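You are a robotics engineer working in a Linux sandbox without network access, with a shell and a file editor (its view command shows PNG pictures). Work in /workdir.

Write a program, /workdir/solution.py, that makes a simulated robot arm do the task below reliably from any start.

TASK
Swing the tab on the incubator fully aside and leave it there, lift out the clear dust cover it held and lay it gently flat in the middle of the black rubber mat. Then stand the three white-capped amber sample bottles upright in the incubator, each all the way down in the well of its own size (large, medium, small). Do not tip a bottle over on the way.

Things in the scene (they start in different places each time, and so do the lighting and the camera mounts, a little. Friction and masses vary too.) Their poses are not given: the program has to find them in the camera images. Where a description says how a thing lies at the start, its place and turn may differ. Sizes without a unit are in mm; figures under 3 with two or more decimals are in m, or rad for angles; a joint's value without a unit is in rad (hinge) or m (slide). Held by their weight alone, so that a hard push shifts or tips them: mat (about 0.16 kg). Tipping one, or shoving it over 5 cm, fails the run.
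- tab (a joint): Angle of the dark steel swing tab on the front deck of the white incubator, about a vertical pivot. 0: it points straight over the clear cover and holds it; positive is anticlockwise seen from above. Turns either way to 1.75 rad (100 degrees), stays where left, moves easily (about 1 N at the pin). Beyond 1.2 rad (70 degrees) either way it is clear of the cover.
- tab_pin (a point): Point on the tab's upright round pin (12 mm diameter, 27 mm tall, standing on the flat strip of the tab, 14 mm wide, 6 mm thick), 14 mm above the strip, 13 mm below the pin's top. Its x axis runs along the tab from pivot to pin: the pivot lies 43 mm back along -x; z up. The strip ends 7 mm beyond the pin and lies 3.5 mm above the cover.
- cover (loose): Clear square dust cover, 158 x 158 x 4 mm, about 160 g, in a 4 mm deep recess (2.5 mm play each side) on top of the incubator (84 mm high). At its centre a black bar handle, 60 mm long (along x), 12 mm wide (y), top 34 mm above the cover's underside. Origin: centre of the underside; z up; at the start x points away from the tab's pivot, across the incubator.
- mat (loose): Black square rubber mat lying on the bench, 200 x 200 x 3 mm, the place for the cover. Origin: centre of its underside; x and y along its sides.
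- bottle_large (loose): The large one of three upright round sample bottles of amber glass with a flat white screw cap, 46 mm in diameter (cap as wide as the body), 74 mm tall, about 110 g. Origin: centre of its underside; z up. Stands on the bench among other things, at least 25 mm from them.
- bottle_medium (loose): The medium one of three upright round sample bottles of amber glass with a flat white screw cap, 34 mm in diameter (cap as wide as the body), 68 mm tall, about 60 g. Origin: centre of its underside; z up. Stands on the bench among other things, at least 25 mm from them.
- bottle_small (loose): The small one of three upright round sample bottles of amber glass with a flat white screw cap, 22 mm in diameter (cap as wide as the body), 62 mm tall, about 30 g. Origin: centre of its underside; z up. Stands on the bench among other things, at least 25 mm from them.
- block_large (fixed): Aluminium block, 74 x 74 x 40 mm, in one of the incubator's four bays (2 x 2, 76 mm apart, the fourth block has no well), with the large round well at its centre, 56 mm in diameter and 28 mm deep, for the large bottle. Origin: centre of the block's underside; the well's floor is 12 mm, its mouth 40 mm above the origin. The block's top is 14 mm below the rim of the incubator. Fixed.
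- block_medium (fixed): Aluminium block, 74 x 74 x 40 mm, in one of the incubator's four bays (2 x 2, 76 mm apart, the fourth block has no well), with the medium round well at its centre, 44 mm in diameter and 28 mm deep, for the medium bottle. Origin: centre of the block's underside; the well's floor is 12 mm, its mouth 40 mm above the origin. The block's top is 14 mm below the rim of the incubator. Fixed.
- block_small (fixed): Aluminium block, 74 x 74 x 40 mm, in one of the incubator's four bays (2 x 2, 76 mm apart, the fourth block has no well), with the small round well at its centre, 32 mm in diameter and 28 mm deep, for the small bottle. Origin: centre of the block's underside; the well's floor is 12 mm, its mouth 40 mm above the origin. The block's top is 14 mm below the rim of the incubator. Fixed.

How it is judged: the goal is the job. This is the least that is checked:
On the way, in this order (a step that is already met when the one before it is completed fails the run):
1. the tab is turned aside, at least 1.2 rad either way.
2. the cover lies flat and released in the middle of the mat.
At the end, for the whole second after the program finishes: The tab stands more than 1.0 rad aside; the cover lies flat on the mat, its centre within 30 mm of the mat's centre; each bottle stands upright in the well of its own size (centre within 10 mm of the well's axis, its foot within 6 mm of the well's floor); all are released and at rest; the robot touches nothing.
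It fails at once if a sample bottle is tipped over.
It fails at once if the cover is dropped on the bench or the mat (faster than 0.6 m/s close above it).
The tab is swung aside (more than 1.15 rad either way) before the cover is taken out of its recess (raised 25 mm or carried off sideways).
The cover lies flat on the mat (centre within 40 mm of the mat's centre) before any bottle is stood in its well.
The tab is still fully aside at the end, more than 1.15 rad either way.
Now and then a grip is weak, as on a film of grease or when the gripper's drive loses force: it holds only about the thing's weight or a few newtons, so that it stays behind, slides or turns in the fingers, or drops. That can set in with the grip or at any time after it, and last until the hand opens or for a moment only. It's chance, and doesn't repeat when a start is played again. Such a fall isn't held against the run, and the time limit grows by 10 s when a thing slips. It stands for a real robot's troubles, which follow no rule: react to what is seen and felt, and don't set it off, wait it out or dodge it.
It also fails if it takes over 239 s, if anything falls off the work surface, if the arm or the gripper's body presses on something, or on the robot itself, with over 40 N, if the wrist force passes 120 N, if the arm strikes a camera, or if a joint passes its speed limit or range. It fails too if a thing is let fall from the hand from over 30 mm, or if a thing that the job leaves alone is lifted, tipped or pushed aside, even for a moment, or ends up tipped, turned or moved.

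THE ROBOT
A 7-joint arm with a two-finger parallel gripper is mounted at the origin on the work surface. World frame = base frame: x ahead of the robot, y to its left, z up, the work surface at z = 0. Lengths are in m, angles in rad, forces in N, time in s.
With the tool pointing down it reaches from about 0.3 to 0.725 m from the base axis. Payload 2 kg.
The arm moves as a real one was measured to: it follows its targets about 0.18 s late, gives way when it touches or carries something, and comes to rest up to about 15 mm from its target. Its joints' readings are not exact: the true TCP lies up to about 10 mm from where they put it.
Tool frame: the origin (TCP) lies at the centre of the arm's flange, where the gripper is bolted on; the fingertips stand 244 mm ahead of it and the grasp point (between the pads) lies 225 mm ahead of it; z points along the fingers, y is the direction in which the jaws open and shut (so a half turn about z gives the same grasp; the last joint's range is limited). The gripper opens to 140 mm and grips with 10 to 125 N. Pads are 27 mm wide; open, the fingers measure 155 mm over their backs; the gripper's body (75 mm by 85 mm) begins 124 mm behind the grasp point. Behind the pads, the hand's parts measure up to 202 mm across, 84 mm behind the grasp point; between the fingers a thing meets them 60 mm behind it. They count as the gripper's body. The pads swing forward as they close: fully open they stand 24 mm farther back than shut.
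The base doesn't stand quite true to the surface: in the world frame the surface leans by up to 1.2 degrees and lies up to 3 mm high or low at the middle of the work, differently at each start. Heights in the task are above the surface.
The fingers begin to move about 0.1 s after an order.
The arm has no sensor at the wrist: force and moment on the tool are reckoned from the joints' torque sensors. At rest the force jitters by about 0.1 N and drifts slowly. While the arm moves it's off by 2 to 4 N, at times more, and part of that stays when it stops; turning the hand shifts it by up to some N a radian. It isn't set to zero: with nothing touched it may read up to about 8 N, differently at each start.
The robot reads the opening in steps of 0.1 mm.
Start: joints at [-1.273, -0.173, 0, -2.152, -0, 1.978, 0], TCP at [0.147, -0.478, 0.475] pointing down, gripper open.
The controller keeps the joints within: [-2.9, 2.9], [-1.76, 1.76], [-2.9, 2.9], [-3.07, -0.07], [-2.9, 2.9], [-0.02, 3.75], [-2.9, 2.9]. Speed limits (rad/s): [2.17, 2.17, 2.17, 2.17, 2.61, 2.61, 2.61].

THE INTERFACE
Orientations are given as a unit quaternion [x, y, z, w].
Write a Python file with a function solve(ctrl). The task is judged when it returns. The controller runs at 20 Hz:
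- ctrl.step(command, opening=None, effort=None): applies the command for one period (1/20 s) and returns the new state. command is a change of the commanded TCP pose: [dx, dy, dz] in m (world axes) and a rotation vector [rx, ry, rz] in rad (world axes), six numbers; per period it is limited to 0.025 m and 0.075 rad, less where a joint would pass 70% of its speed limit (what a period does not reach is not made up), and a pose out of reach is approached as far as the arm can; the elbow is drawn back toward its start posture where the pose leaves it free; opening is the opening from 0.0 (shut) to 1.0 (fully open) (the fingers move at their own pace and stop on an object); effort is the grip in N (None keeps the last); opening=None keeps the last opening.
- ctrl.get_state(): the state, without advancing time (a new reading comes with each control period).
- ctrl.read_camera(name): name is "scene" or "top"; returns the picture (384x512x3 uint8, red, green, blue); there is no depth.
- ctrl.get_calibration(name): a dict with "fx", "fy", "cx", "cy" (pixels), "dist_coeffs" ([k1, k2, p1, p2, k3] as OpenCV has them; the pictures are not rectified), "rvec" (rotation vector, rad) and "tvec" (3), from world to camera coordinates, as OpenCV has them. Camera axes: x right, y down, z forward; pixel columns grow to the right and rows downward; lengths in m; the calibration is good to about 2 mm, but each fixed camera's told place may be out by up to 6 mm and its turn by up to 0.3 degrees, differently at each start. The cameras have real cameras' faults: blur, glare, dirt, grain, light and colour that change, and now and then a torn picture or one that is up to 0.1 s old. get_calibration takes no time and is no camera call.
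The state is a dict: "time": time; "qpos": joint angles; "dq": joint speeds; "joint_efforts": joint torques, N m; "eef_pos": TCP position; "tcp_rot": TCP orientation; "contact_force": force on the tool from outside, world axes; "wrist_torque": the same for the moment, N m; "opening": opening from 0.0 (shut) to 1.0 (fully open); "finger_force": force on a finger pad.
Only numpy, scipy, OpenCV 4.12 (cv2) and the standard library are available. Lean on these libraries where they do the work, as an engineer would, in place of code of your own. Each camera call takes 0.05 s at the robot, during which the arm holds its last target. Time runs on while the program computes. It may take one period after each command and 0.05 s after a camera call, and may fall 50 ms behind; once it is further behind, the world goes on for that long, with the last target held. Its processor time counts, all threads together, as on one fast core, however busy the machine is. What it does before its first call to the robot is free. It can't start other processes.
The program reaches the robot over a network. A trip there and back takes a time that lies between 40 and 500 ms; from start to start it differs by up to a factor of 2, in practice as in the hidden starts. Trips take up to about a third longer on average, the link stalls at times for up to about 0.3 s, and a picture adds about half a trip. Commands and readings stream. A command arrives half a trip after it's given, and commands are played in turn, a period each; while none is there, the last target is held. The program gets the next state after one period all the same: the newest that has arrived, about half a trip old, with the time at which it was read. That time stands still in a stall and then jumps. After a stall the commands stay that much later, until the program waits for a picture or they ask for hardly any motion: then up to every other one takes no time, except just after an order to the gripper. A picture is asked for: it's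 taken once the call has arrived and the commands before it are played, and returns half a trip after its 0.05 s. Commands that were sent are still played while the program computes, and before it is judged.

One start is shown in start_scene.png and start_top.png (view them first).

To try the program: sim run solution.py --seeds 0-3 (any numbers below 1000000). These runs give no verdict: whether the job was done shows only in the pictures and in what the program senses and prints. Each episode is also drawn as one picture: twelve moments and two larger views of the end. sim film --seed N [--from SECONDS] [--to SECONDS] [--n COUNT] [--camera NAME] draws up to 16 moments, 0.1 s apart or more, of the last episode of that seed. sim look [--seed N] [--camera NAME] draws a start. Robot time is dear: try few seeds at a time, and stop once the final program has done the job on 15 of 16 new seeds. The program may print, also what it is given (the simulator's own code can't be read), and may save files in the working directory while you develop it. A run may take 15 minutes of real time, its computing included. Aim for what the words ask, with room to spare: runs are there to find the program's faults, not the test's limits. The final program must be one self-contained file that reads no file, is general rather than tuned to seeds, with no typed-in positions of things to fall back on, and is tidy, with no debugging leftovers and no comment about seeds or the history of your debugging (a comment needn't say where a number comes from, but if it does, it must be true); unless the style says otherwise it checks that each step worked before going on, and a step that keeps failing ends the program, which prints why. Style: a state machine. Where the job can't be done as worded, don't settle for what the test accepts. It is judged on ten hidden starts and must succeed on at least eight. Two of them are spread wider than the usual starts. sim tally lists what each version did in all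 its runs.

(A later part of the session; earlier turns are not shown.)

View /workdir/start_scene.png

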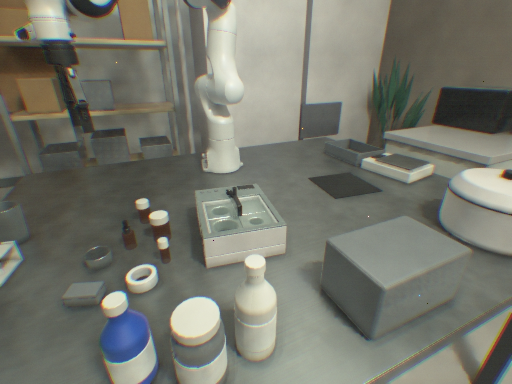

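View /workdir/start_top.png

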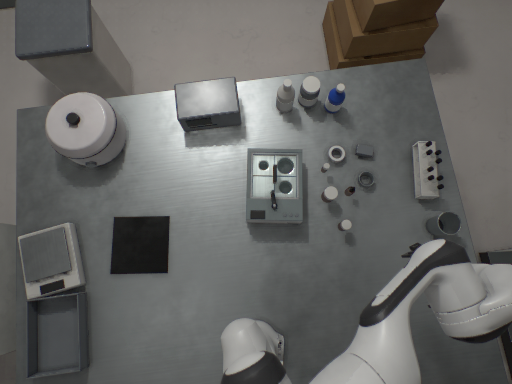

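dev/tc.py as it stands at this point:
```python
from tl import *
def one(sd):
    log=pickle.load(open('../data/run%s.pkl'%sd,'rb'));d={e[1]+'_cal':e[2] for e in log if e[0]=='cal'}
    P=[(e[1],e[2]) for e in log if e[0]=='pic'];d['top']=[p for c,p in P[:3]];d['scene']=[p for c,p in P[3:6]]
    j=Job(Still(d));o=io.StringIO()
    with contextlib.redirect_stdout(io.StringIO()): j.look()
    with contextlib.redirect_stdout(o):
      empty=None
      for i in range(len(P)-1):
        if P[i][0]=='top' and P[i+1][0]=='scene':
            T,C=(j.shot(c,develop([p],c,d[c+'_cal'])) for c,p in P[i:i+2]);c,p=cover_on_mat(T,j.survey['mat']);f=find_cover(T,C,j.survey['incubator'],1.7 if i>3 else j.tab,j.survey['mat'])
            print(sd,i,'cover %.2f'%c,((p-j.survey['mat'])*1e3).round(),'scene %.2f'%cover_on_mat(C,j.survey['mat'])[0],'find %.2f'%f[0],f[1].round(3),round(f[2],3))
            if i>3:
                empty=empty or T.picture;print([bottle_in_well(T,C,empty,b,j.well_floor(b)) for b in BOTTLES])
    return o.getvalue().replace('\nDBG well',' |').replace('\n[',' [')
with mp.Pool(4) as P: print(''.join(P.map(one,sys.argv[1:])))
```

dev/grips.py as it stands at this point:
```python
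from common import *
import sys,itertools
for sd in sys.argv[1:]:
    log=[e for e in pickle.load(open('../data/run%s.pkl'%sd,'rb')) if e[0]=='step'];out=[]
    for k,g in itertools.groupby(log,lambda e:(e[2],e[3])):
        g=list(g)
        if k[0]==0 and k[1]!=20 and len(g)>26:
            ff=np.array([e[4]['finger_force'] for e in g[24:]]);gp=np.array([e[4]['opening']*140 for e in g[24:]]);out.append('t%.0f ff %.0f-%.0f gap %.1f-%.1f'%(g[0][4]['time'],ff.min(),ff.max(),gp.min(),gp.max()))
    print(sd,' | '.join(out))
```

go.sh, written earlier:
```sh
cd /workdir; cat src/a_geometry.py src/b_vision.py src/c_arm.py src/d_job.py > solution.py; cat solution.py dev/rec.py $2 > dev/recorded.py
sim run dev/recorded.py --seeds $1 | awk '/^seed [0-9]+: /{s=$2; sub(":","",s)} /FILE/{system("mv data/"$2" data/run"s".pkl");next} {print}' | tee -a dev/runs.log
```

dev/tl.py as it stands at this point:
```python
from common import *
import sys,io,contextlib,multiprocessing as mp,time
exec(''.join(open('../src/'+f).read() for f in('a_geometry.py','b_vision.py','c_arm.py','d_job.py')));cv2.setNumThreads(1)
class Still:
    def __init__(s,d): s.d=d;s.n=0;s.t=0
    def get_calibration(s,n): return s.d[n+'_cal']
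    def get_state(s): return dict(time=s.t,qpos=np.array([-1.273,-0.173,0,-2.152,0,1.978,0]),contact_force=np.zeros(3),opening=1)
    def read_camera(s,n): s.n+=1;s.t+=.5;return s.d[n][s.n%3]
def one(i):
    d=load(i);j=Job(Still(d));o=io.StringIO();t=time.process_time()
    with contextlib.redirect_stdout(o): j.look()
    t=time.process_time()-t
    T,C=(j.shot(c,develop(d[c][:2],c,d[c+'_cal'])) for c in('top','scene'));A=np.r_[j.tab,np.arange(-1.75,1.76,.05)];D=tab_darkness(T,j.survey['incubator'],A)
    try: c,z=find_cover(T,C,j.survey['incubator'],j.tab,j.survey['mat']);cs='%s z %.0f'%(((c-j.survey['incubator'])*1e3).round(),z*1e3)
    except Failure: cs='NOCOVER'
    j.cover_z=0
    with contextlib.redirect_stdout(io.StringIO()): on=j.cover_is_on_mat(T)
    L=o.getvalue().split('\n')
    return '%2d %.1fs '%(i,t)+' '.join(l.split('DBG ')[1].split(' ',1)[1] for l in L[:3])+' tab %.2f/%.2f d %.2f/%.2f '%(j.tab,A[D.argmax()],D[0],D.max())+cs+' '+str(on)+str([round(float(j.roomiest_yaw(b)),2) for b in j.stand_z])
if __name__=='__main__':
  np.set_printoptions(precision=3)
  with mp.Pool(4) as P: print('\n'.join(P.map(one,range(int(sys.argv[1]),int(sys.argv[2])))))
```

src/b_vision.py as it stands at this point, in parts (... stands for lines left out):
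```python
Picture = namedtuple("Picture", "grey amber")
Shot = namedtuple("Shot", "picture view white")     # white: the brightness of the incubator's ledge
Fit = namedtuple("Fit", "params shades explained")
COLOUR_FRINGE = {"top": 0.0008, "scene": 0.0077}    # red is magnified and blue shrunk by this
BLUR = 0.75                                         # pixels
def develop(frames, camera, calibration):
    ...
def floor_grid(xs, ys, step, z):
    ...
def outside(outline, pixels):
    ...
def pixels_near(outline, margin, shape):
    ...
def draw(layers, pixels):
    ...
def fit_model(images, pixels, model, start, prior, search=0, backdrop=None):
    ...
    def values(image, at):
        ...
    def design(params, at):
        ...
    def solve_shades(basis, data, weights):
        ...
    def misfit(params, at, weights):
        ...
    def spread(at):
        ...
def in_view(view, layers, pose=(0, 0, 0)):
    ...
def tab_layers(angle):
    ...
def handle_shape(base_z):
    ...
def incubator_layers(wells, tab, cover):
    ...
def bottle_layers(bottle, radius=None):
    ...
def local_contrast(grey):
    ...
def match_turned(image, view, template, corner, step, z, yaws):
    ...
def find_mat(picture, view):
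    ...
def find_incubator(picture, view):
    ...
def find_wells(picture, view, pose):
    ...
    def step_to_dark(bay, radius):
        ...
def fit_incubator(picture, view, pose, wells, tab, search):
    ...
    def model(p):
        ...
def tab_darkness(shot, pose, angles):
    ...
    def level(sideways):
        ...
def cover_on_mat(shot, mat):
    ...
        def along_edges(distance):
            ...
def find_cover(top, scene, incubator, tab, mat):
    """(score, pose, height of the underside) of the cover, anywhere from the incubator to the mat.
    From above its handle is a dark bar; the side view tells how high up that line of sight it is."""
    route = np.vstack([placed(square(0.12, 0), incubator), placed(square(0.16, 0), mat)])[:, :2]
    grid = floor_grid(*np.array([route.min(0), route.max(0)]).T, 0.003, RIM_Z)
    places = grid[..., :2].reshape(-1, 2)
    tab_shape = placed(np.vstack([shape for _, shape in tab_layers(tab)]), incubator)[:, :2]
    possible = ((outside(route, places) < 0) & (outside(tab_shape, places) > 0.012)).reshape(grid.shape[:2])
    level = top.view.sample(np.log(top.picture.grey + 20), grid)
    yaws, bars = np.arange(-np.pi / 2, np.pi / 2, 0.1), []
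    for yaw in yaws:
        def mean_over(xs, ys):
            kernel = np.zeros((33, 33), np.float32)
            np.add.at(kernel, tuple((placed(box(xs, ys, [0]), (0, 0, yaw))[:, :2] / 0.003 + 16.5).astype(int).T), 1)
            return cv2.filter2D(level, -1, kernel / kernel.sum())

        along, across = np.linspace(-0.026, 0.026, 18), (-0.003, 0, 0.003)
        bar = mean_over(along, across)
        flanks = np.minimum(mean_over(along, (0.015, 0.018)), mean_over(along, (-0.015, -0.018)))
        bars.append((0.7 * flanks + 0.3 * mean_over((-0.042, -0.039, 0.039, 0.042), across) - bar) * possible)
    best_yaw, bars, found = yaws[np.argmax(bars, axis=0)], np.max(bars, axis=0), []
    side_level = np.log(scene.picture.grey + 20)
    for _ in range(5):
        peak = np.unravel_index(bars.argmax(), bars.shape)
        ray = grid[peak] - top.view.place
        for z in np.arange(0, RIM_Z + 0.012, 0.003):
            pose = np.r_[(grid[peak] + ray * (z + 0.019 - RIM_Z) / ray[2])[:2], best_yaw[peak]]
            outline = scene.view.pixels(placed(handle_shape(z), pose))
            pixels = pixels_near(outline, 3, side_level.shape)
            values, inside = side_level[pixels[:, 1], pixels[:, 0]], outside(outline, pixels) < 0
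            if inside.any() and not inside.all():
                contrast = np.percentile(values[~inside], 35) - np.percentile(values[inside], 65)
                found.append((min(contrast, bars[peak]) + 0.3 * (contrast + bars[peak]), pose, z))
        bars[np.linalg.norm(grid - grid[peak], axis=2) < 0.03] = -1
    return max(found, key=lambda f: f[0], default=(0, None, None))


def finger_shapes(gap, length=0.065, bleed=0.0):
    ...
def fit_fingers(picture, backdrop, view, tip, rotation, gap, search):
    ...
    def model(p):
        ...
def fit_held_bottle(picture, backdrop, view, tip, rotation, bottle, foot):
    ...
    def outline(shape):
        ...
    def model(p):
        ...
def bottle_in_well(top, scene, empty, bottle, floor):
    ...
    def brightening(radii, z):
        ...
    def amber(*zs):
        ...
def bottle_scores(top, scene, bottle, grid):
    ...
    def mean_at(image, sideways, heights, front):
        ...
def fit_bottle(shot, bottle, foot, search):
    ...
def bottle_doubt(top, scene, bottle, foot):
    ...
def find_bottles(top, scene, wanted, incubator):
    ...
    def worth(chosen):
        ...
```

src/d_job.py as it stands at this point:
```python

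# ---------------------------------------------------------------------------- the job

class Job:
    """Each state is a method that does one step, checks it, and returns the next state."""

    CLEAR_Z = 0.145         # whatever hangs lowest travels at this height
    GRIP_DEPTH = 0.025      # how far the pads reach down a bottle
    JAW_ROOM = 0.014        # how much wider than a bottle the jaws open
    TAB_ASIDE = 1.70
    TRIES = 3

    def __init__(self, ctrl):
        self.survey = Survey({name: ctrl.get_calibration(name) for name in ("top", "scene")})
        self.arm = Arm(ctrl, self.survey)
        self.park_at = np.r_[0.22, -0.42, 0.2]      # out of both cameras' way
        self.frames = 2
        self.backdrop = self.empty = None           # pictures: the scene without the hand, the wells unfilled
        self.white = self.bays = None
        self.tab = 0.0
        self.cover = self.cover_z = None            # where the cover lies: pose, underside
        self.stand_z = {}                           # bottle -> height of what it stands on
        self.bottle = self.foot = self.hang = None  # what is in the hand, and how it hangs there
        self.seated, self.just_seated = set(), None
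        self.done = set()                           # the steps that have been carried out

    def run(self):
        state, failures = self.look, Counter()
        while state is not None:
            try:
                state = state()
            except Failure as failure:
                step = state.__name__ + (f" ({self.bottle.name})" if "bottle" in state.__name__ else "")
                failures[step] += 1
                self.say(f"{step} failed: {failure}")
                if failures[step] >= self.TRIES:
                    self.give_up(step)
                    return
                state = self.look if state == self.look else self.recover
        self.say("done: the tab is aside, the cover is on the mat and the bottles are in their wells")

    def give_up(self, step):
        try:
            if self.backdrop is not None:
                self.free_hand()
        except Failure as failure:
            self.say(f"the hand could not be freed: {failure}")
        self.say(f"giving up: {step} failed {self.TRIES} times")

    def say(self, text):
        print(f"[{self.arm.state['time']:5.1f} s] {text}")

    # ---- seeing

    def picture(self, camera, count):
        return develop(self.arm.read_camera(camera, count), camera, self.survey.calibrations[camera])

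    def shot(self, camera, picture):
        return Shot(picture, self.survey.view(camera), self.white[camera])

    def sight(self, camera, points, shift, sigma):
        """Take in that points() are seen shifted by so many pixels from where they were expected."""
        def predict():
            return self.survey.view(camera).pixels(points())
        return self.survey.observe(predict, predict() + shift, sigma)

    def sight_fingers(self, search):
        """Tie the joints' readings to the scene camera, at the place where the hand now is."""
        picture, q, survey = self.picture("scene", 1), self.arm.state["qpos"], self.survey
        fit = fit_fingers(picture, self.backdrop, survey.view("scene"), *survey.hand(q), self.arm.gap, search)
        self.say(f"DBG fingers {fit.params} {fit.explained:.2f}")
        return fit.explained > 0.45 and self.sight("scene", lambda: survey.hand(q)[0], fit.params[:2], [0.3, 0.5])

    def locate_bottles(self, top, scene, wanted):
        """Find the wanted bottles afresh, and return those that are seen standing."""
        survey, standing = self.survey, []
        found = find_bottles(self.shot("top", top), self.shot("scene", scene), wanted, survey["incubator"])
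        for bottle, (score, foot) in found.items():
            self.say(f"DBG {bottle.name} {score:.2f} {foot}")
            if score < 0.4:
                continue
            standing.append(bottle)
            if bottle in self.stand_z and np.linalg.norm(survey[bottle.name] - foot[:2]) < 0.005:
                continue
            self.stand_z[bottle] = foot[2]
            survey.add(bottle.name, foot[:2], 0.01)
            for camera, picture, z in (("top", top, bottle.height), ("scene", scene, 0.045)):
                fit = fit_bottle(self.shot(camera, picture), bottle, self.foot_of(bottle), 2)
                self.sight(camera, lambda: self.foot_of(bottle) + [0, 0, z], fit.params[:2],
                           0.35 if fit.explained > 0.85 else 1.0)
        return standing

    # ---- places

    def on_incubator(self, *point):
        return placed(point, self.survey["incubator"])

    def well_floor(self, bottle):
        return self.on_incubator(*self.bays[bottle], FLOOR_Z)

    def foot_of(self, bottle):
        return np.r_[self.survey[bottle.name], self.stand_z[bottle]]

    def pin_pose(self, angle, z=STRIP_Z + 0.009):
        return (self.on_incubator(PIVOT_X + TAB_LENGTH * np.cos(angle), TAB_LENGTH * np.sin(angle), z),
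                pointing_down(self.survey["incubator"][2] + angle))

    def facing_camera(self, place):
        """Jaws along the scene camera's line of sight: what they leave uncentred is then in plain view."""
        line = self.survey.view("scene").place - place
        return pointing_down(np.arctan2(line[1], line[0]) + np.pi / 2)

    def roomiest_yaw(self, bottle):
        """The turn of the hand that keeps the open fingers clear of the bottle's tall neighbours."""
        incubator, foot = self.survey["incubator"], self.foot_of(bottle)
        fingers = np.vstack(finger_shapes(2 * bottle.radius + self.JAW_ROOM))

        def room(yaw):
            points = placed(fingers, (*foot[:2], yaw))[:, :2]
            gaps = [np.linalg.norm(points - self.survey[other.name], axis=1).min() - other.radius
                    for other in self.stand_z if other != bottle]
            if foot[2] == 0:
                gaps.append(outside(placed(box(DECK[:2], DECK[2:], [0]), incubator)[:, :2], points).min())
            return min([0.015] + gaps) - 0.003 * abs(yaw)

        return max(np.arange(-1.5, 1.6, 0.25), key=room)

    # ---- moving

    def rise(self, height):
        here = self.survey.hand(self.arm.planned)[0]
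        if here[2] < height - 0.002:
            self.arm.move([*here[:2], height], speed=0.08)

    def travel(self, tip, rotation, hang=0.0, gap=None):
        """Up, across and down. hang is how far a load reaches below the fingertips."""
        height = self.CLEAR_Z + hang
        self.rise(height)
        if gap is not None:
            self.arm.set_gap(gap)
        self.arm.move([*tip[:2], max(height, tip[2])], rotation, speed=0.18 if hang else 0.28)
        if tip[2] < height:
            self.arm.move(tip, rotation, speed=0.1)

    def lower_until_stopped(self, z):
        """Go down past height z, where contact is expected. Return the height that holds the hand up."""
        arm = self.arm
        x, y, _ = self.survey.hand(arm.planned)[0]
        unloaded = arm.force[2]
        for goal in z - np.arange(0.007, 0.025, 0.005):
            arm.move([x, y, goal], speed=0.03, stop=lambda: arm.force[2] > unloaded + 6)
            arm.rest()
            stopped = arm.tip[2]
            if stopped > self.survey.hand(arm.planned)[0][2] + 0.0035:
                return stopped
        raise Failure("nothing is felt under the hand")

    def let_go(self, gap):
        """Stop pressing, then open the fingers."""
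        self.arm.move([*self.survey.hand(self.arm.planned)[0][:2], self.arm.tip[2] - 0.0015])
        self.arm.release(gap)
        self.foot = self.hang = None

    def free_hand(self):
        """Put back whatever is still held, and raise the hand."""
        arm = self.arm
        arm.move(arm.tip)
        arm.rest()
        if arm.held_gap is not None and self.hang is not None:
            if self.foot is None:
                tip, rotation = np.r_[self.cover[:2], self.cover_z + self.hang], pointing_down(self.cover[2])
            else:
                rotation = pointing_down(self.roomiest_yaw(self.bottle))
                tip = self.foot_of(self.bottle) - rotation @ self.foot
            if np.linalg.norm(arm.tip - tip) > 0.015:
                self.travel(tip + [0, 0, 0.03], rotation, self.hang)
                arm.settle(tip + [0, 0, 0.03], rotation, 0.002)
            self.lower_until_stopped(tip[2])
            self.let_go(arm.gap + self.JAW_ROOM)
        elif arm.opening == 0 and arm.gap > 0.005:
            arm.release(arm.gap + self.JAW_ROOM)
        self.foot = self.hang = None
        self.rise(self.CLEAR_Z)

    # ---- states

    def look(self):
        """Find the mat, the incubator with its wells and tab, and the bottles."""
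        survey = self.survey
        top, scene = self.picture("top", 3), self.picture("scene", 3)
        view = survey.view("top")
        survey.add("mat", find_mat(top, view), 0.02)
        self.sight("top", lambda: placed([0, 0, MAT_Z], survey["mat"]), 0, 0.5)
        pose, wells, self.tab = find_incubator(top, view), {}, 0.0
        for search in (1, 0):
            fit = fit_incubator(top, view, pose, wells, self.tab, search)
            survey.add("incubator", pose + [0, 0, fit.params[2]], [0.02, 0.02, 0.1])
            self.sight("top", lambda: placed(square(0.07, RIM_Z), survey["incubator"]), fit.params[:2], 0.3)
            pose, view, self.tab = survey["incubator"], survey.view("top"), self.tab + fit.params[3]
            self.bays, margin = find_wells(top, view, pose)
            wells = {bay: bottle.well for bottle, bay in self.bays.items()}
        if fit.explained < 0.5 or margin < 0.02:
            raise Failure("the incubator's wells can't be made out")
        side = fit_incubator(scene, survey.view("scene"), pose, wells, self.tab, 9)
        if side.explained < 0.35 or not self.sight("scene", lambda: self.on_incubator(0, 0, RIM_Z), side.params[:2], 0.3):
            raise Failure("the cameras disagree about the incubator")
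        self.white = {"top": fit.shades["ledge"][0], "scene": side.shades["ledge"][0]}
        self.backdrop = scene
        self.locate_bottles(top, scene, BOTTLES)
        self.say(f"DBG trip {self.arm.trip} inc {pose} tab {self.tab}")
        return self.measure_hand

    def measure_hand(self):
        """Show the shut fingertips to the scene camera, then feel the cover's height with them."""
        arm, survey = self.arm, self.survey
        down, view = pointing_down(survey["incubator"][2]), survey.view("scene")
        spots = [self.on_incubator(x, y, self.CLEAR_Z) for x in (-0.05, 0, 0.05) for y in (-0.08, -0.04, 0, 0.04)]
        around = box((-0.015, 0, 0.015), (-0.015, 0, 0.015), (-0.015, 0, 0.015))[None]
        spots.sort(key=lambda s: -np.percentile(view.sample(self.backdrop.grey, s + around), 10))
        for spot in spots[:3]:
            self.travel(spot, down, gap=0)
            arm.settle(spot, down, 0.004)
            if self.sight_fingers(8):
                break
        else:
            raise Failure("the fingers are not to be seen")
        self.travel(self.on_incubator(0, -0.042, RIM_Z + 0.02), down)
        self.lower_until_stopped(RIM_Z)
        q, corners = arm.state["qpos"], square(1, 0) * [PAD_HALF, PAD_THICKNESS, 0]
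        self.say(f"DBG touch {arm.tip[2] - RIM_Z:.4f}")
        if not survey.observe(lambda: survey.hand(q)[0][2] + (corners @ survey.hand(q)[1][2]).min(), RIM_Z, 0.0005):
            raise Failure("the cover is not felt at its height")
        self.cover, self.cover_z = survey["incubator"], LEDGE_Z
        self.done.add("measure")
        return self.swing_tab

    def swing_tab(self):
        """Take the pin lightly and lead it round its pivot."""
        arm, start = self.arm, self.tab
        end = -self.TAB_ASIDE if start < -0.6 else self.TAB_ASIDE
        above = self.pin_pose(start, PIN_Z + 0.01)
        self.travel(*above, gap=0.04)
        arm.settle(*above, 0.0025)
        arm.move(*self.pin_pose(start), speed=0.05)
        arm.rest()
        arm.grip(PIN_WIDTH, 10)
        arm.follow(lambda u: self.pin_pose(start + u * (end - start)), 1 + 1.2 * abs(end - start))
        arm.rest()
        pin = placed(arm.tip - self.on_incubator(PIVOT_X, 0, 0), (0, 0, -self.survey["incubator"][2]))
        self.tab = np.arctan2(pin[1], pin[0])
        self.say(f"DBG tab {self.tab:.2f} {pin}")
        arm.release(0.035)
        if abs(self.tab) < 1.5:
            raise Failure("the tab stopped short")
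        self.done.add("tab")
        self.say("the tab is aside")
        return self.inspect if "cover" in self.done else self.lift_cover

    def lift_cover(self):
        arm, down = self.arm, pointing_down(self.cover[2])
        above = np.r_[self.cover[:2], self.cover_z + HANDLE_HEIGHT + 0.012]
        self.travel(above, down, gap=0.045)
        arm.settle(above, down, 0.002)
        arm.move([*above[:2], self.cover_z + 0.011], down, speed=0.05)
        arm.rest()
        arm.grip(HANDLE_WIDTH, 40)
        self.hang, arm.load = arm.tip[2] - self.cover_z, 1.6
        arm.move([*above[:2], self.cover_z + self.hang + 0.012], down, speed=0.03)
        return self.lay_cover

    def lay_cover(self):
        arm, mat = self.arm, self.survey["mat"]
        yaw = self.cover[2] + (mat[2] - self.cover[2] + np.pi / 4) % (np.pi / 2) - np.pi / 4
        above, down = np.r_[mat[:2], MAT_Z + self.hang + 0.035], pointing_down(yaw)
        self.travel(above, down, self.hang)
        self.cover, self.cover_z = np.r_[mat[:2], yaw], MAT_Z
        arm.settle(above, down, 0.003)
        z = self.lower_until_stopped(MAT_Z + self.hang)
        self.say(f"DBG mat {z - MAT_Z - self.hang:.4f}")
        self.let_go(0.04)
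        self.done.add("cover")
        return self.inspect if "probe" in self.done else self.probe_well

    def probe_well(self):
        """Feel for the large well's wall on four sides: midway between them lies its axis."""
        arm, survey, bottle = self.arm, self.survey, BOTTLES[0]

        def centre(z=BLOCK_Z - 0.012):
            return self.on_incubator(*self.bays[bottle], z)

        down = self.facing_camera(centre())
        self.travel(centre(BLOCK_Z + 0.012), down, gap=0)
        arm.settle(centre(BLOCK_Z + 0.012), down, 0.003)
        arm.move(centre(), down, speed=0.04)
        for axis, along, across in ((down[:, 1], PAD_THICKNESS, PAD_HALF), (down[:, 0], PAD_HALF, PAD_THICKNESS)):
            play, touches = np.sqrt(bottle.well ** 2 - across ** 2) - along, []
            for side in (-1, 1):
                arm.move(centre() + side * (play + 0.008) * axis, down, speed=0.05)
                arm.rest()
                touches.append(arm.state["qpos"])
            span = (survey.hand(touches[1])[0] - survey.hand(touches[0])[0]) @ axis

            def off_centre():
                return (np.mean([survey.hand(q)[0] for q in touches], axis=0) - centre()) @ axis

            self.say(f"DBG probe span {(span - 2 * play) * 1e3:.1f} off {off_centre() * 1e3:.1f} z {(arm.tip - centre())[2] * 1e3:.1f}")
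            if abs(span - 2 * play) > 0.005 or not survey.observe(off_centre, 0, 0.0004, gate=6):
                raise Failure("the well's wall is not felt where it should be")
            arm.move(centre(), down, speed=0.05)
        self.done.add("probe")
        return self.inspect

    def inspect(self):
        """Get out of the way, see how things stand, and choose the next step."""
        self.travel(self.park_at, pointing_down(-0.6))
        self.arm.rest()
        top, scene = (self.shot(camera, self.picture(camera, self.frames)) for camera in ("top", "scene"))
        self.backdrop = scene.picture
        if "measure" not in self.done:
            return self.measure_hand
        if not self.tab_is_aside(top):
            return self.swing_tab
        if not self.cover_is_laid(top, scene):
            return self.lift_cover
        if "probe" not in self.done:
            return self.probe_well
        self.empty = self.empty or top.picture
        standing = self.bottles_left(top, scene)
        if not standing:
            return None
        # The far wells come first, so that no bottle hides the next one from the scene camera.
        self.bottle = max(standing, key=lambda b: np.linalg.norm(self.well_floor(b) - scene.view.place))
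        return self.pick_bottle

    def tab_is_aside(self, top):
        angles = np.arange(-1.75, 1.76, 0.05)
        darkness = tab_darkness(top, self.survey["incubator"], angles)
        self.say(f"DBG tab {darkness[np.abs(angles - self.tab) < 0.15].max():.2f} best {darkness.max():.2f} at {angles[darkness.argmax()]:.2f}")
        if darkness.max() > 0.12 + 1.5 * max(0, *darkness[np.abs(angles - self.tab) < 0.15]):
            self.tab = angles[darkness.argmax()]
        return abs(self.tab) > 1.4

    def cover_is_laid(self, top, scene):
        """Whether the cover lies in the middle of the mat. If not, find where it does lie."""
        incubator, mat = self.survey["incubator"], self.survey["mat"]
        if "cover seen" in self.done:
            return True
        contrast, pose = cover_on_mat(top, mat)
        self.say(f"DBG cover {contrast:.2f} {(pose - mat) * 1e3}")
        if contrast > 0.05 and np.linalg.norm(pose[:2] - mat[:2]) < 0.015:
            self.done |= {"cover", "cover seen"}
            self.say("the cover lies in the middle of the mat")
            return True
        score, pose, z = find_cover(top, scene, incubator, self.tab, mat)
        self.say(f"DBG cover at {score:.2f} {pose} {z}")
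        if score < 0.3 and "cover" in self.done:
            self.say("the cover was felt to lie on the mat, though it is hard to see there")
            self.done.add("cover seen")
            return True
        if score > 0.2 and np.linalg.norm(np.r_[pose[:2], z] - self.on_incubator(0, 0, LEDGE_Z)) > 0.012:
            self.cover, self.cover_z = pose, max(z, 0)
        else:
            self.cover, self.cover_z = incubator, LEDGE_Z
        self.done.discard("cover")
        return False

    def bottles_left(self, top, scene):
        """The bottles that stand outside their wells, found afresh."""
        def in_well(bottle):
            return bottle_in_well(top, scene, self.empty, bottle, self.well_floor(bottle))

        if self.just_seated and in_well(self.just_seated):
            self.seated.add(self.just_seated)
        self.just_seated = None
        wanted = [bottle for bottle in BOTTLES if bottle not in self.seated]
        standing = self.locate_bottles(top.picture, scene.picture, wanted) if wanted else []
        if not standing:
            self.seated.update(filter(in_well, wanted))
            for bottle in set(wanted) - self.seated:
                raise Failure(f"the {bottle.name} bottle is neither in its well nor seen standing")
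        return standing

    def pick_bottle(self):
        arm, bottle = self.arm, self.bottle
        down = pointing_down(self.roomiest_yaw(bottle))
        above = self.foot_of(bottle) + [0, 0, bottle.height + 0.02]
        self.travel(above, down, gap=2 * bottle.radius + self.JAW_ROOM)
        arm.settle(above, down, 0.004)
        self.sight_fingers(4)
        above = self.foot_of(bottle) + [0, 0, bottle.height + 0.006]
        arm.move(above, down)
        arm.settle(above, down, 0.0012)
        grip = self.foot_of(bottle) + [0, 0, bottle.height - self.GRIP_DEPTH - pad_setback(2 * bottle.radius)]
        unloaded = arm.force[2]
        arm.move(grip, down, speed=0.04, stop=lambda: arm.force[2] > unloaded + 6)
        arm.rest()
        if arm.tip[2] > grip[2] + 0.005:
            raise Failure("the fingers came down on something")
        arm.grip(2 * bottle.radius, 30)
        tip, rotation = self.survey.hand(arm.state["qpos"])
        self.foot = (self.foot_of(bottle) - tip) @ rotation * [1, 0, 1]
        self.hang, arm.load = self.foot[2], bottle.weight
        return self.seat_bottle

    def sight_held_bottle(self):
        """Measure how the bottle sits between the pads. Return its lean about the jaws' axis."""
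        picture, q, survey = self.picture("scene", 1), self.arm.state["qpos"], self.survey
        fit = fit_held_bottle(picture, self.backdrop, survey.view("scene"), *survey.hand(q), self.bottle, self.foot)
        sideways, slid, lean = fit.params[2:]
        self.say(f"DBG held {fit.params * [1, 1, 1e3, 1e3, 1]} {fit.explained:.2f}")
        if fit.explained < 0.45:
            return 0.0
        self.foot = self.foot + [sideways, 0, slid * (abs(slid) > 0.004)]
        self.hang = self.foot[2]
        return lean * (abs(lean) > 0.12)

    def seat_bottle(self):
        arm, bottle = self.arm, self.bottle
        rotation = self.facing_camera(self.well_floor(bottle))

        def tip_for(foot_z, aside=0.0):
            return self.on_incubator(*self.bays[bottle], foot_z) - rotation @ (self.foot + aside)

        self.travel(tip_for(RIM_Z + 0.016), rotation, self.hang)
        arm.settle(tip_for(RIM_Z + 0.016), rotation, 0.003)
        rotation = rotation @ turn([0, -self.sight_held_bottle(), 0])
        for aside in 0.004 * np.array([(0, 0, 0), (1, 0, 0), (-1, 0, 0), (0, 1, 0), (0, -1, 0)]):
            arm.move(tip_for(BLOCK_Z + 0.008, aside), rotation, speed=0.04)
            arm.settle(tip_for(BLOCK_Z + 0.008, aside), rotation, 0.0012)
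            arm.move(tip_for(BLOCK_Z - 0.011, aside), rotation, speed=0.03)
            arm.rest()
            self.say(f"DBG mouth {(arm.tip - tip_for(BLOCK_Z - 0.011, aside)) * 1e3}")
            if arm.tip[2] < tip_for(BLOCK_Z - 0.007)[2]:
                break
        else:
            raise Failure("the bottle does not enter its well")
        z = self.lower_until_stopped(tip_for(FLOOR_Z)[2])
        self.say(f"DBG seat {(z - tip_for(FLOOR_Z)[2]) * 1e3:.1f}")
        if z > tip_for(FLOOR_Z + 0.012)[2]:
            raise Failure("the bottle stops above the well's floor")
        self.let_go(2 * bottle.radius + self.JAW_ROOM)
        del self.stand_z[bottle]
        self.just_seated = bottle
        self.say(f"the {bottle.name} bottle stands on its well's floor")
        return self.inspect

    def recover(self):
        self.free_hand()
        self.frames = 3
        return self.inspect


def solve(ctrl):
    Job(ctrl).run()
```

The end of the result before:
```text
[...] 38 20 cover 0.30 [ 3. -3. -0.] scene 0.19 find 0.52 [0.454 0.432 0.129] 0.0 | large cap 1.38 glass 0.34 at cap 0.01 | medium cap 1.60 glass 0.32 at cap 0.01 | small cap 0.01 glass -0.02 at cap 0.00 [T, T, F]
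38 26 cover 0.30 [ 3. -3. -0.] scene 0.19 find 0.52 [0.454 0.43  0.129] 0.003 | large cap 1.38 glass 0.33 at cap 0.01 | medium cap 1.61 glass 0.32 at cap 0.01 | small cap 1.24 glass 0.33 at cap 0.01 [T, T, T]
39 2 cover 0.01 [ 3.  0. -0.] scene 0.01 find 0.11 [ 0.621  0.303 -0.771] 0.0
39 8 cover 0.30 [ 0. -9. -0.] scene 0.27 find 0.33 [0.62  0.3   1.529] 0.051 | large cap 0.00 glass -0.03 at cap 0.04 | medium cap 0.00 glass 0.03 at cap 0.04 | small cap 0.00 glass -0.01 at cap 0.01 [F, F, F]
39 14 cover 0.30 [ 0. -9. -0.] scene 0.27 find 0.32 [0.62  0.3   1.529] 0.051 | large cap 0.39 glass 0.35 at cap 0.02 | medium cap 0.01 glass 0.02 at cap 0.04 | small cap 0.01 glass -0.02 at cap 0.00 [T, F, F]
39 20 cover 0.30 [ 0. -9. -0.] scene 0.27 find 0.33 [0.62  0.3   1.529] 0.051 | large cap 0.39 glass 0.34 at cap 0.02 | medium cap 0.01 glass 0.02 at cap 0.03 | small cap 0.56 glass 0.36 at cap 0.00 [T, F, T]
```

```bash
cd /workdir/src; python3 - <<'E'
s=open('b_vision.py').read()
s=s.replace('''            outline = scene.view.pixels(placed(handle_shape(z), pose))
''','''            if (outside(deck, pose[None, :2])[0] < 0.01) != (z > 0.06):
                continue
            outline = scene.view.pixels(placed(handle_shape(z), pose))
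''').replace('''    side_level = np.log(scene.picture.grey + 20)
    for _ in range(5):''','''    side_level, deck = np.log(scene.picture.grey + 20), placed(box(DECK[:2], DECK[2:], [0]), incubator)[:, :2]
    for _ in range(12):''').replace("min(contrast, bars[peak]) + 0.3 * (contrast + bars[peak])","0.6 * min(contrast, bars[peak]) + 0.5 * (contrast + min(bars[peak], 0.3))").replace("< 0.03] = -1","< 0.02] = -1")
open('b_vision.py','w').write(s)
s=open('d_job.py').read()
i=s.index("        contrast, pose = cover_on_mat(top, mat)");j=s.index("    def bottles_left")
s=s[:i]+'''        contrast, pose = cover_on_mat(top, mat)
        if contrast < 0.12:
            contrast, pose = cover_on_mat(scene, mat)
        self.say(f"DBG cover {contrast:.2f} {(pose - mat) * 1e3}")
        if contrast > 0.12 and np.linalg.norm(pose[:2] - mat[:2]) < 0.015:
            self.done |= {"cover", "cover seen"}
            self.say("the cover lies in the middle of the mat")
            return True
        score, pose, z = find_cover(top, scene, incubator, self.tab, mat)
        self.say(f"DBG cover at {score:.2f} {pose} {z}")
        if score < 0.45 and "cover" in self.done:
            self.say("the cover was felt to lie on the mat, though it is hard to see there")
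            self.done.add("cover seen")
            return True
        if score > 0.25 and np.linalg.norm(np.r_[pose[:2], z] - self.on_incubator(0, 0, LEDGE_Z)) > 0.012:
            self.cover, self.cover_z = pose, z
        else:
            self.cover, self.cover_z = incubator, LEDGE_Z
        self.done.discard("cover")
        return False

'''+s[j:]
open('d_job.py','w').write(s)
E
cd ../dev; OMP_NUM_THREADS=1 python3 tc.py 1 3 11 13 18 38 39 | sed 's/|.*//;s/cover.*find//' | paste - - -;  OMP_NUM_THREADS=1 python3 tl.py 0 48 | sed 's/.* d [-0-9.\/]* //; s/False.*//' | paste - - - - - -
cat > sum.sh <<'E'
grep -v -E 'DBG (large|medium|small|trip|mouth|fingers|tab [0-9.]+ best)|printed:|stands on its|tab is aside$|lies in the middle|at cap 0.0[0-9]$|at cap -0.0[0-9]$' | sed 's/DBG //; s/peaks (.*): //'
E
time bash go.sh 100-107 | bash sum.sh; python3 grips.py 100 101 102 103 104 105 106 107
```

```text
1 2  0.77 [0.591 0.136 0.129] 0.081	1 8  0.70 [0.393 0.404 0.029] 0.006 	1 17  0.69 [0.393 0.404 0.029] 0.006 
3 2  0.64 [ 0.645 -0.129  0.029] 0.084	3 8  0.17 [ 0.332  0.208 -1.371] 0.0 	3 13  0.18 [ 0.332  0.208 -1.371] 0.0 
3 19  0.17 [ 0.332  0.208 -1.371] 0.0 	11 2  0.45 [ 0.556 -0.045 -0.271] 0.081	11 8  0.59 [0.522 0.38  0.029] 0.0 
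11 17  0.61 [0.522 0.38  0.029] 0.0 	13 2  0.58 [ 0.568 -0.084 -0.071] 0.081	13 8  0.18 [ 0.509 -0.123  0.529] 0.063 
13 17  0.18 [ 0.588 -0.066 -1.371] 0.093 	18 2  0.55 [ 0.517  0.067 -0.371] 0.072	18 8  0.44 [0.401 0.336 0.029] 0.0 
18 14  0.44 [0.401 0.336 0.029] 0.0 	18 20  0.50 [0.401 0.336 0.029] 0.0 	18 26  0.49 [0.401 0.336 0.029] 0.0 
38 2  0.61 [ 0.547 -0.032  0.029] 0.078	38 8  0.45 [0.454 0.432 0.129] 0.0 	38 14  0.48 [0.454 0.432 0.129] 0.0 
38 20  0.46 [0.454 0.432 0.129] 0.0 	38 26  0.45 [0.454 0.43  0.129] 0.003 	39 2  0.47 [ 0.581  0.04  -0.071] 0.081
39 8  0.71 [0.548 0.37  0.029] 0.0 	39 14  0.71 [0.548 0.37  0.029] 0.0 	39 20  0.71 [0.547 0.369 0.029] 0.003 
		
seed 100: ran (222.57 s, 9.81 s of it while the program computed)
  {'wrist_N': 11.79, 'joint_speed': 0.51}
    [ 13.9 s] measure_hand failed: the hand ran into something
    [ 29.6 s] touch 0.0031
    [ 38.9 s] tab 1.62 [-0.002   0.0439  0.1017]
    [ 54.1 s] mat 0.0021
    [ 65.5 s] probe span 0.1 off -0.7 z 0.7
    [ 68.7 s] probe span 0.3 off 1.3 z 1.7
    [ 77.7 s] cover 0.30 [  3.  -6. -50.]
    [ 93.4 s] held [-0.0184 -0.2862 -1.1133 -0.6832  0.0073] 0.96
    [ 98.0 s] seat 1.8
    [122.8 s] held [-0.2136 -0.155   0.491  -2.1205  0.0197] 0.97
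    [127.7 s] seat 1.0
    [144.9 s] pick_bottle (large) failed: the hand ran into something
    [163.9 s] seat_bottle (large) failed: the fingers lost their hold
    [180.8 s] pick_bottle (large) failed: the hand ran into something
    [200.1 s] seat_bottle (large) failed: the fingers lost their hold
    [217.8 s] pick_bottle (large) failed: the hand ran into something
    [220.8 s] giving up: pick_bottle (large) failed 3 times
seed 101: ran (194.91 s, 9.85 s of it while the program computed)
  {'wrist_N': 10.26, 'joint_speed': 0.5}
    [ 16.6 s] touch 0.0041
    [ 25.8 s] tab 1.59 [-0.0008  0.0424  0.1008]
    [ 40.3 s] mat 0.0010
    [ 50.1 s] probe span -0.2 off 0.3 z 0.6
    [ 53.3 s] probe span 0.5 off 4.0 z 1.2
    [ 61.0 s] cover 0.30 [ 3. -9. -0.]
    [ 76.7 s] held [ 0.3533 -0.2757 -4.5365  0.1612 -0.0401] 0.91
    [ 81.1 s] seat_bottle (small) failed: the hand ran into something
    [116.7 s] held [ 0.3684 -0.2767 -4.6768  0.1491 -0.058 ] 0.92
    [121.5 s] seat 1.9
    [148.9 s] held [-0.0603 -0.3681 -2.4911 -0.903   0.0375] 0.96
    [154.0 s] seat 2.1
    [178.5 s] held [ 0.0008 -0.1917 -0.1986  0.7572  0.0331] 0.92
    [183.3 s] seat 0.2
    [193.2 s] done: the tab is aside, the cover is on the mat and the bottles are in their wells
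seed 102: ran (193.94 s, 9.88 s of it while the program computed)
  {'wrist_N': 9.55, 'joint_speed': 0.5}
    [ 14.1 s] touch 0.0035
    [ 23.6 s] tab 1.59 [-0.0009  0.0427  0.1015]
    [ 40.0 s] mat -0.0000
    [ 50.0 s] probe span -0.9 off 0.3 z 0.7
    [ 53.4 s] probe span 1.7 off 2.6 z 1.2
    [ 61.3 s] cover 0.30 [ 3. -6. -0.]
    [ 78.5 s] held [-0.0116 -0.6047  0.9436 -1.8159  0.01  ] 0.93
    [ 82.8 s] seat_bottle (small) failed: the hand ran into something
    [117.4 s] held [-0.0027 -0.5601  2.0608 -1.9523  0.007 ] 0.93
    [122.1 s] seat 1.8
    [148.1 s] held [ 0.0711 -0.2639  2.2328 -0.8428  0.0538] 0.88
    [153.4 s] seat -1.8
    [177.5 s] held [-0.1884 -0.26    1.0488 -2.0545  0.0334] 0.95
    [182.5 s] seat 1.0
    [192.2 s] done: the tab is aside, the cover is on the mat and the bottles are in their wells
seed 103: ran (161.27 s, 8.32 s of it while the program computed)
  {'wrist_N': 10.09, 'joint_speed': 0.52}
    [ 13.2 s] touch 0.0043
    [ 21.9 s] tab 1.67 [-0.0038  0.0386  0.1012]
    [ 29.1 s] lift_cover failed: the fingers closed to 45 mm, not 12 mm
    [ 37.4 s] cover 0.04 [ 15. -12.  -0.]
    [ 37.4 s] cover at 0.44 [ 0.5566 -0.1176  0.1292] 0.081
    [ 50.9 s] mat 0.0022
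    [ 60.7 s] probe span 1.1 off 2.2 z 0.4
    [ 63.8 s] probe span 2.1 off 1.0 z 1.1
    [ 72.1 s] cover 0.30 [  3.  -6. -50.]
    [ 89.2 s] held [ 0.3624 -0.4058  2.4318 -2.5572  0.0145] 0.90
    [ 93.6 s] seat -0.7
    [117.7 s] held [ 0.2973 -0.3885  3.3655 -4.8908  0.0522] 0.98
    [122.3 s] seat -3.5
    [144.6 s] held [ 0.0319  0.0886 -2.9442 -2.2435 -0.0745] 0.78
    [151.4 s] seat 0.7
    [159.7 s] done: the tab is aside, the cover is on the mat and the bottles are in their wells
seed 104: ran (218.57 s, 9.07 s of it while the program computed)
  {'wrist_N': 10.02, 'joint_speed': 0.5}
    [ 15.3 s] touch 0.0030
    [ 25.3 s] tab 1.56 [0.0004 0.0396 0.1018]
    [ 40.6 s] mat 0.0047
    [ 51.0 s] probe span -2.7 off 1.5 z 1.1
    [ 54.5 s] probe span 0.3 off 3.3 z 1.4
    [ 62.8 s] cover 0.25 [ 6. -3. -0.]
    [ 79.6 s] held [-0.0258 -0.6209 -0.0158 -0.2736  0.0291] 0.92
    [ 84.6 s] seat 1.7
    [110.5 s] held [ 0.0566 -0.8553  2.8867  2.2645  0.0223] 0.94
    [115.7 s] seat -2.9
    [139.9 s] held [-0.1748 -0.5821  1.6754  1.1506  0.0063] 0.90
    [144.7 s] seat_bottle (large) failed: the hand ran into something
    [152.3 s] recover failed: the hand ran into something
    [175.4 s] seat_bottle (large) failed: the fingers lost their hold
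    [176.8 s] recover failed: the hand ran into something
    [201.5 s] held [-0.1525 -0.6355  2.5161  1.0469  0.0087] 0.91
    [206.6 s] seat 1.8
    [216.8 s] done: the tab is aside, the cover is on the mat and the bottles are in their wells
seed 105: ran (148.81 s, 7.67 s of it while the program computed)
  {'wrist_N': 10.24, 'joint_speed': 0.52}
    [ 14.9 s] touch 0.0040
    [ 24.3 s] tab 1.75 [-0.008   0.0441  0.1018]
    [ 39.3 s] mat 0.0025
    [ 49.4 s] probe span 1.2 off -2.4 z 1.3
    [ 52.8 s] probe span 1.7 off 0.0 z 1.3
    [ 60.7 s] tab -0.01 best 0.03 at -1.40
    [ 60.7 s] cover 0.24 [ 6. -3. -0.]
    [ 76.9 s] held [-0.2558 -0.2255  2.7717  0.1568 -0.0198] 0.84
    [ 81.9 s] seat 3.0
    [ 90.4 s] tab -0.01 best 0.03 at -1.40
    [105.4 s] held [-0.6513 -0.2649  0.332  -2.3914 -0.0347] 0.93
    [110.4 s] seat 1.6
    [118.9 s] tab -0.01 best 0.03 at -1.40
    [133.3 s] held [-0.2442 -0.6378  2.003  -1.6737  0.0077] 0.98
    [138.4 s] seat 1.0
    [147.1 s] tab -0.01 best 0.03 at -1.40
    [147.1 s] done: the tab is aside, the cover is on the mat and the bottles are in their wells
seed 106: ran (184.88 s, 11.01 s of it while the program computed)
  {'wrist_N': 12.09, 'joint_speed': 0.52}
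    [ 14.1 s] touch 0.0045
    [ 23.2 s] tab 1.69 [-0.0049  0.0426  0.1013]
    [ 38.2 s] mat 0.0017
    [ 48.2 s] probe span 0.9 off -0.0 z 0.6
    [ 51.6 s] probe span 1.9 off 1.0 z 1.3
    [ 58.9 s] cover 0.25 [ 3. -6. -0.]
    [ 69.1 s] seat_bottle (large) failed: the fingers lost their hold
    [ 70.5 s] recover failed: the hand ran into something
    [ 89.4 s] seat_bottle (large) failed: the fingers lost their hold
    [113.2 s] held [-0.1153 -0.3888  0.0987  1.5002 -0.0039] 0.87
    [117.8 s] seat 1.2
    [142.4 s] held [ 0.0428 -0.4249 -0.9764 -1.5313 -0.0004] 0.93
    [147.0 s] seat 2.4
    [169.6 s] held [ 0.0828 -0.1739  1.1019 -2.1832  0.0196] 0.97
    [174.2 s] seat 1.1
    [183.3 s] done: the tab is aside, the cover is on the mat and the bottles are in their wells
seed 107: ran (155.22 s, 7.61 s of it while the program computed)
  {'wrist_N': 10.32, 'joint_speed': 0.5}
    [ 15.2 s] touch 0.0022
    [ 24.9 s] tab 1.67 [-0.0043  0.0439  0.1013]
    [ 40.4 s] mat 0.0008
    [ 51.0 s] probe span 0.6 off -1.4 z 1.7
    [ 54.5 s] probe span 1.4 off 1.4 z 1.7
    [ 62.9 s] cover 0.30 [  0. -12.  -0.]
    [ 79.0 s] held [ 0.0777 -0.4198  0.218  -0.3926  0.0411] 0.94
    [ 83.9 s] seat 1.0
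    [108.1 s] held [ 0.5309 -0.298  -1.3246 -1.8373 -0.0061] 0.93
    [115.5 s] seat -8.8
    [139.6 s] held [ 0.388  -0.361   1.6824 -0.3674  0.0466] 0.89
    [144.8 s] seat 0.4
    [153.5 s] done: the tab is aside, the cover is on the mat and the bottles are in their wells
seed 100 drawn, picture: /workdir/pics/film_68_100.png
seed 101 drawn, picture: /workdir/pics/film_68_101.png
seed 102 drawn, picture: /workdir/pics/film_68_102.png
seed 103 drawn, picture: /workdir/pics/film_68_103.png
seed 104 drawn, picture: /workdir/pics/film_68_104.png
seed 105 drawn, picture: /workdir/pics/film_68_105.png
seed 106 drawn, picture: /workdir/pics/film_68_106.png
seed 107 drawn, picture: /workdir/pics/film_68_107.png
8 run
100 t34 ff 13-14 gap 11.0-11.0 | t46 ff 42-43 gap 10.2-10.2 | t86 ff 30-32 gap 32.2-32.2 | t115 ff 30-30 gap 20.1-20.1 | t144 ff 30-30 gap 44.3-44.3 | t162 ff 0-3 gap 0.0-45.8 | t180 ff 30-30 gap 44.3-44.3 | t198 ff 0-2 gap 0.0-45.8 | t217 ff 30-30 gap 44.3-44.3
101 t21 ff 13-14 gap 11.0-11.0 | t33 ff 14-47 gap 9.8-11.4 | t69 ff 29-32 gap 20.0-20.0 | t109 ff 29-30 gap 20.1-20.1 | t140 ff 29-30 gap 32.2-32.2 | t171 ff 27-30 gap 44.3-44.5
102 t19 ff 13-14 gap 11.0-11.0 | t32 ff 20-21 gap 11.1-11.1 | t71 ff 30-33 gap 20.1-20.1 | t110 ff 30-31 gap 20.1-20.1 | t141 ff 17-18 gap 45.0-45.0 | t171 ff 29-30 gap 32.2-32.2
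103 t17 ff 13-14 gap 11.0-11.0 | t42 ff 42-43 gap 10.1-10.1 | t83 ff 29-31 gap 44.3-44.4 | t110 ff 17-30 gap 20.1-21.1 | t137 ff 29-30 gap 32.3-32.3
104 t20 ff 13-14 gap 11.0-11.0 | t32 ff 41-42 gap 10.2-10.2 | t73 ff 29-30 gap 32.2-32.2 | t102 ff 19-30 gap 20.1-20.8 | t133 ff 30-33 gap 44.3-44.3 | t173 ff 0-26 gap 0.0-45.7 | t194 ff 30-31 gap 44.3-44.3
105 t19 ff 13-14 gap 11.0-11.0 | t31 ff 42-43 gap 10.1-10.1 | t70 ff 30-31 gap 44.3-44.3 | t98 ff 29-30 gap 32.3-32.3 | t126 ff 30-30 gap 20.1-20.1
106 t19 ff 13-14 gap 11.0-11.0 | t30 ff 42-43 gap 10.1-10.1 | t67 ff 0-20 gap 0.0-45.5 | t87 ff 0-3 gap 0.0-45.8 | t107 ff 30-31 gap 44.3-44.3 | t136 ff 29-30 gap 32.2-32.2 | t163 ff 30-31 gap 20.1-20.1
107 t20 ff 13-13 gap 11.0-11.0 | t32 ff 42-43 gap 10.1-10.1 | t72 ff 30-30 gap 32.2-32.2 | t101 ff 5-9 gap 21.5-21.7 | t133 ff 30-30 gap 44.3-44.3
multiprocessing.pool.RemoteTraceback: 
"""
Traceback (most recent call last):
  File "/workdir/dev/tl.py", line 14, in one
    try: c,z=find_cover(T,C,j.survey['incubator'],j.tab,j.survey['mat']);cs='%s z %.0f'%(((c-j.survey['incubator'])*1e3).round(),z*1e3)
         ^^^
ValueError: too many values to unpack (expected 2)
"""

The above exception was the direct cause of the following exception:

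Traceback (most recent call last):
  File "/workdir/dev/tl.py", line 22, in <module>
    with mp.Pool(4) as P: print('\n'.join(P.map(one,range(int(sys.argv[1]),int(sys.argv[2])))))
                                          ~~~~~^^^^^^^^^^^^^^^^^^^^^^^^^^^^^^^^^^^^^^^^^^^^^^
ValueError: too many values to unpack (expected 2)

real	5m14.599s
user	0m0.065s
sys	0m0.014s
```

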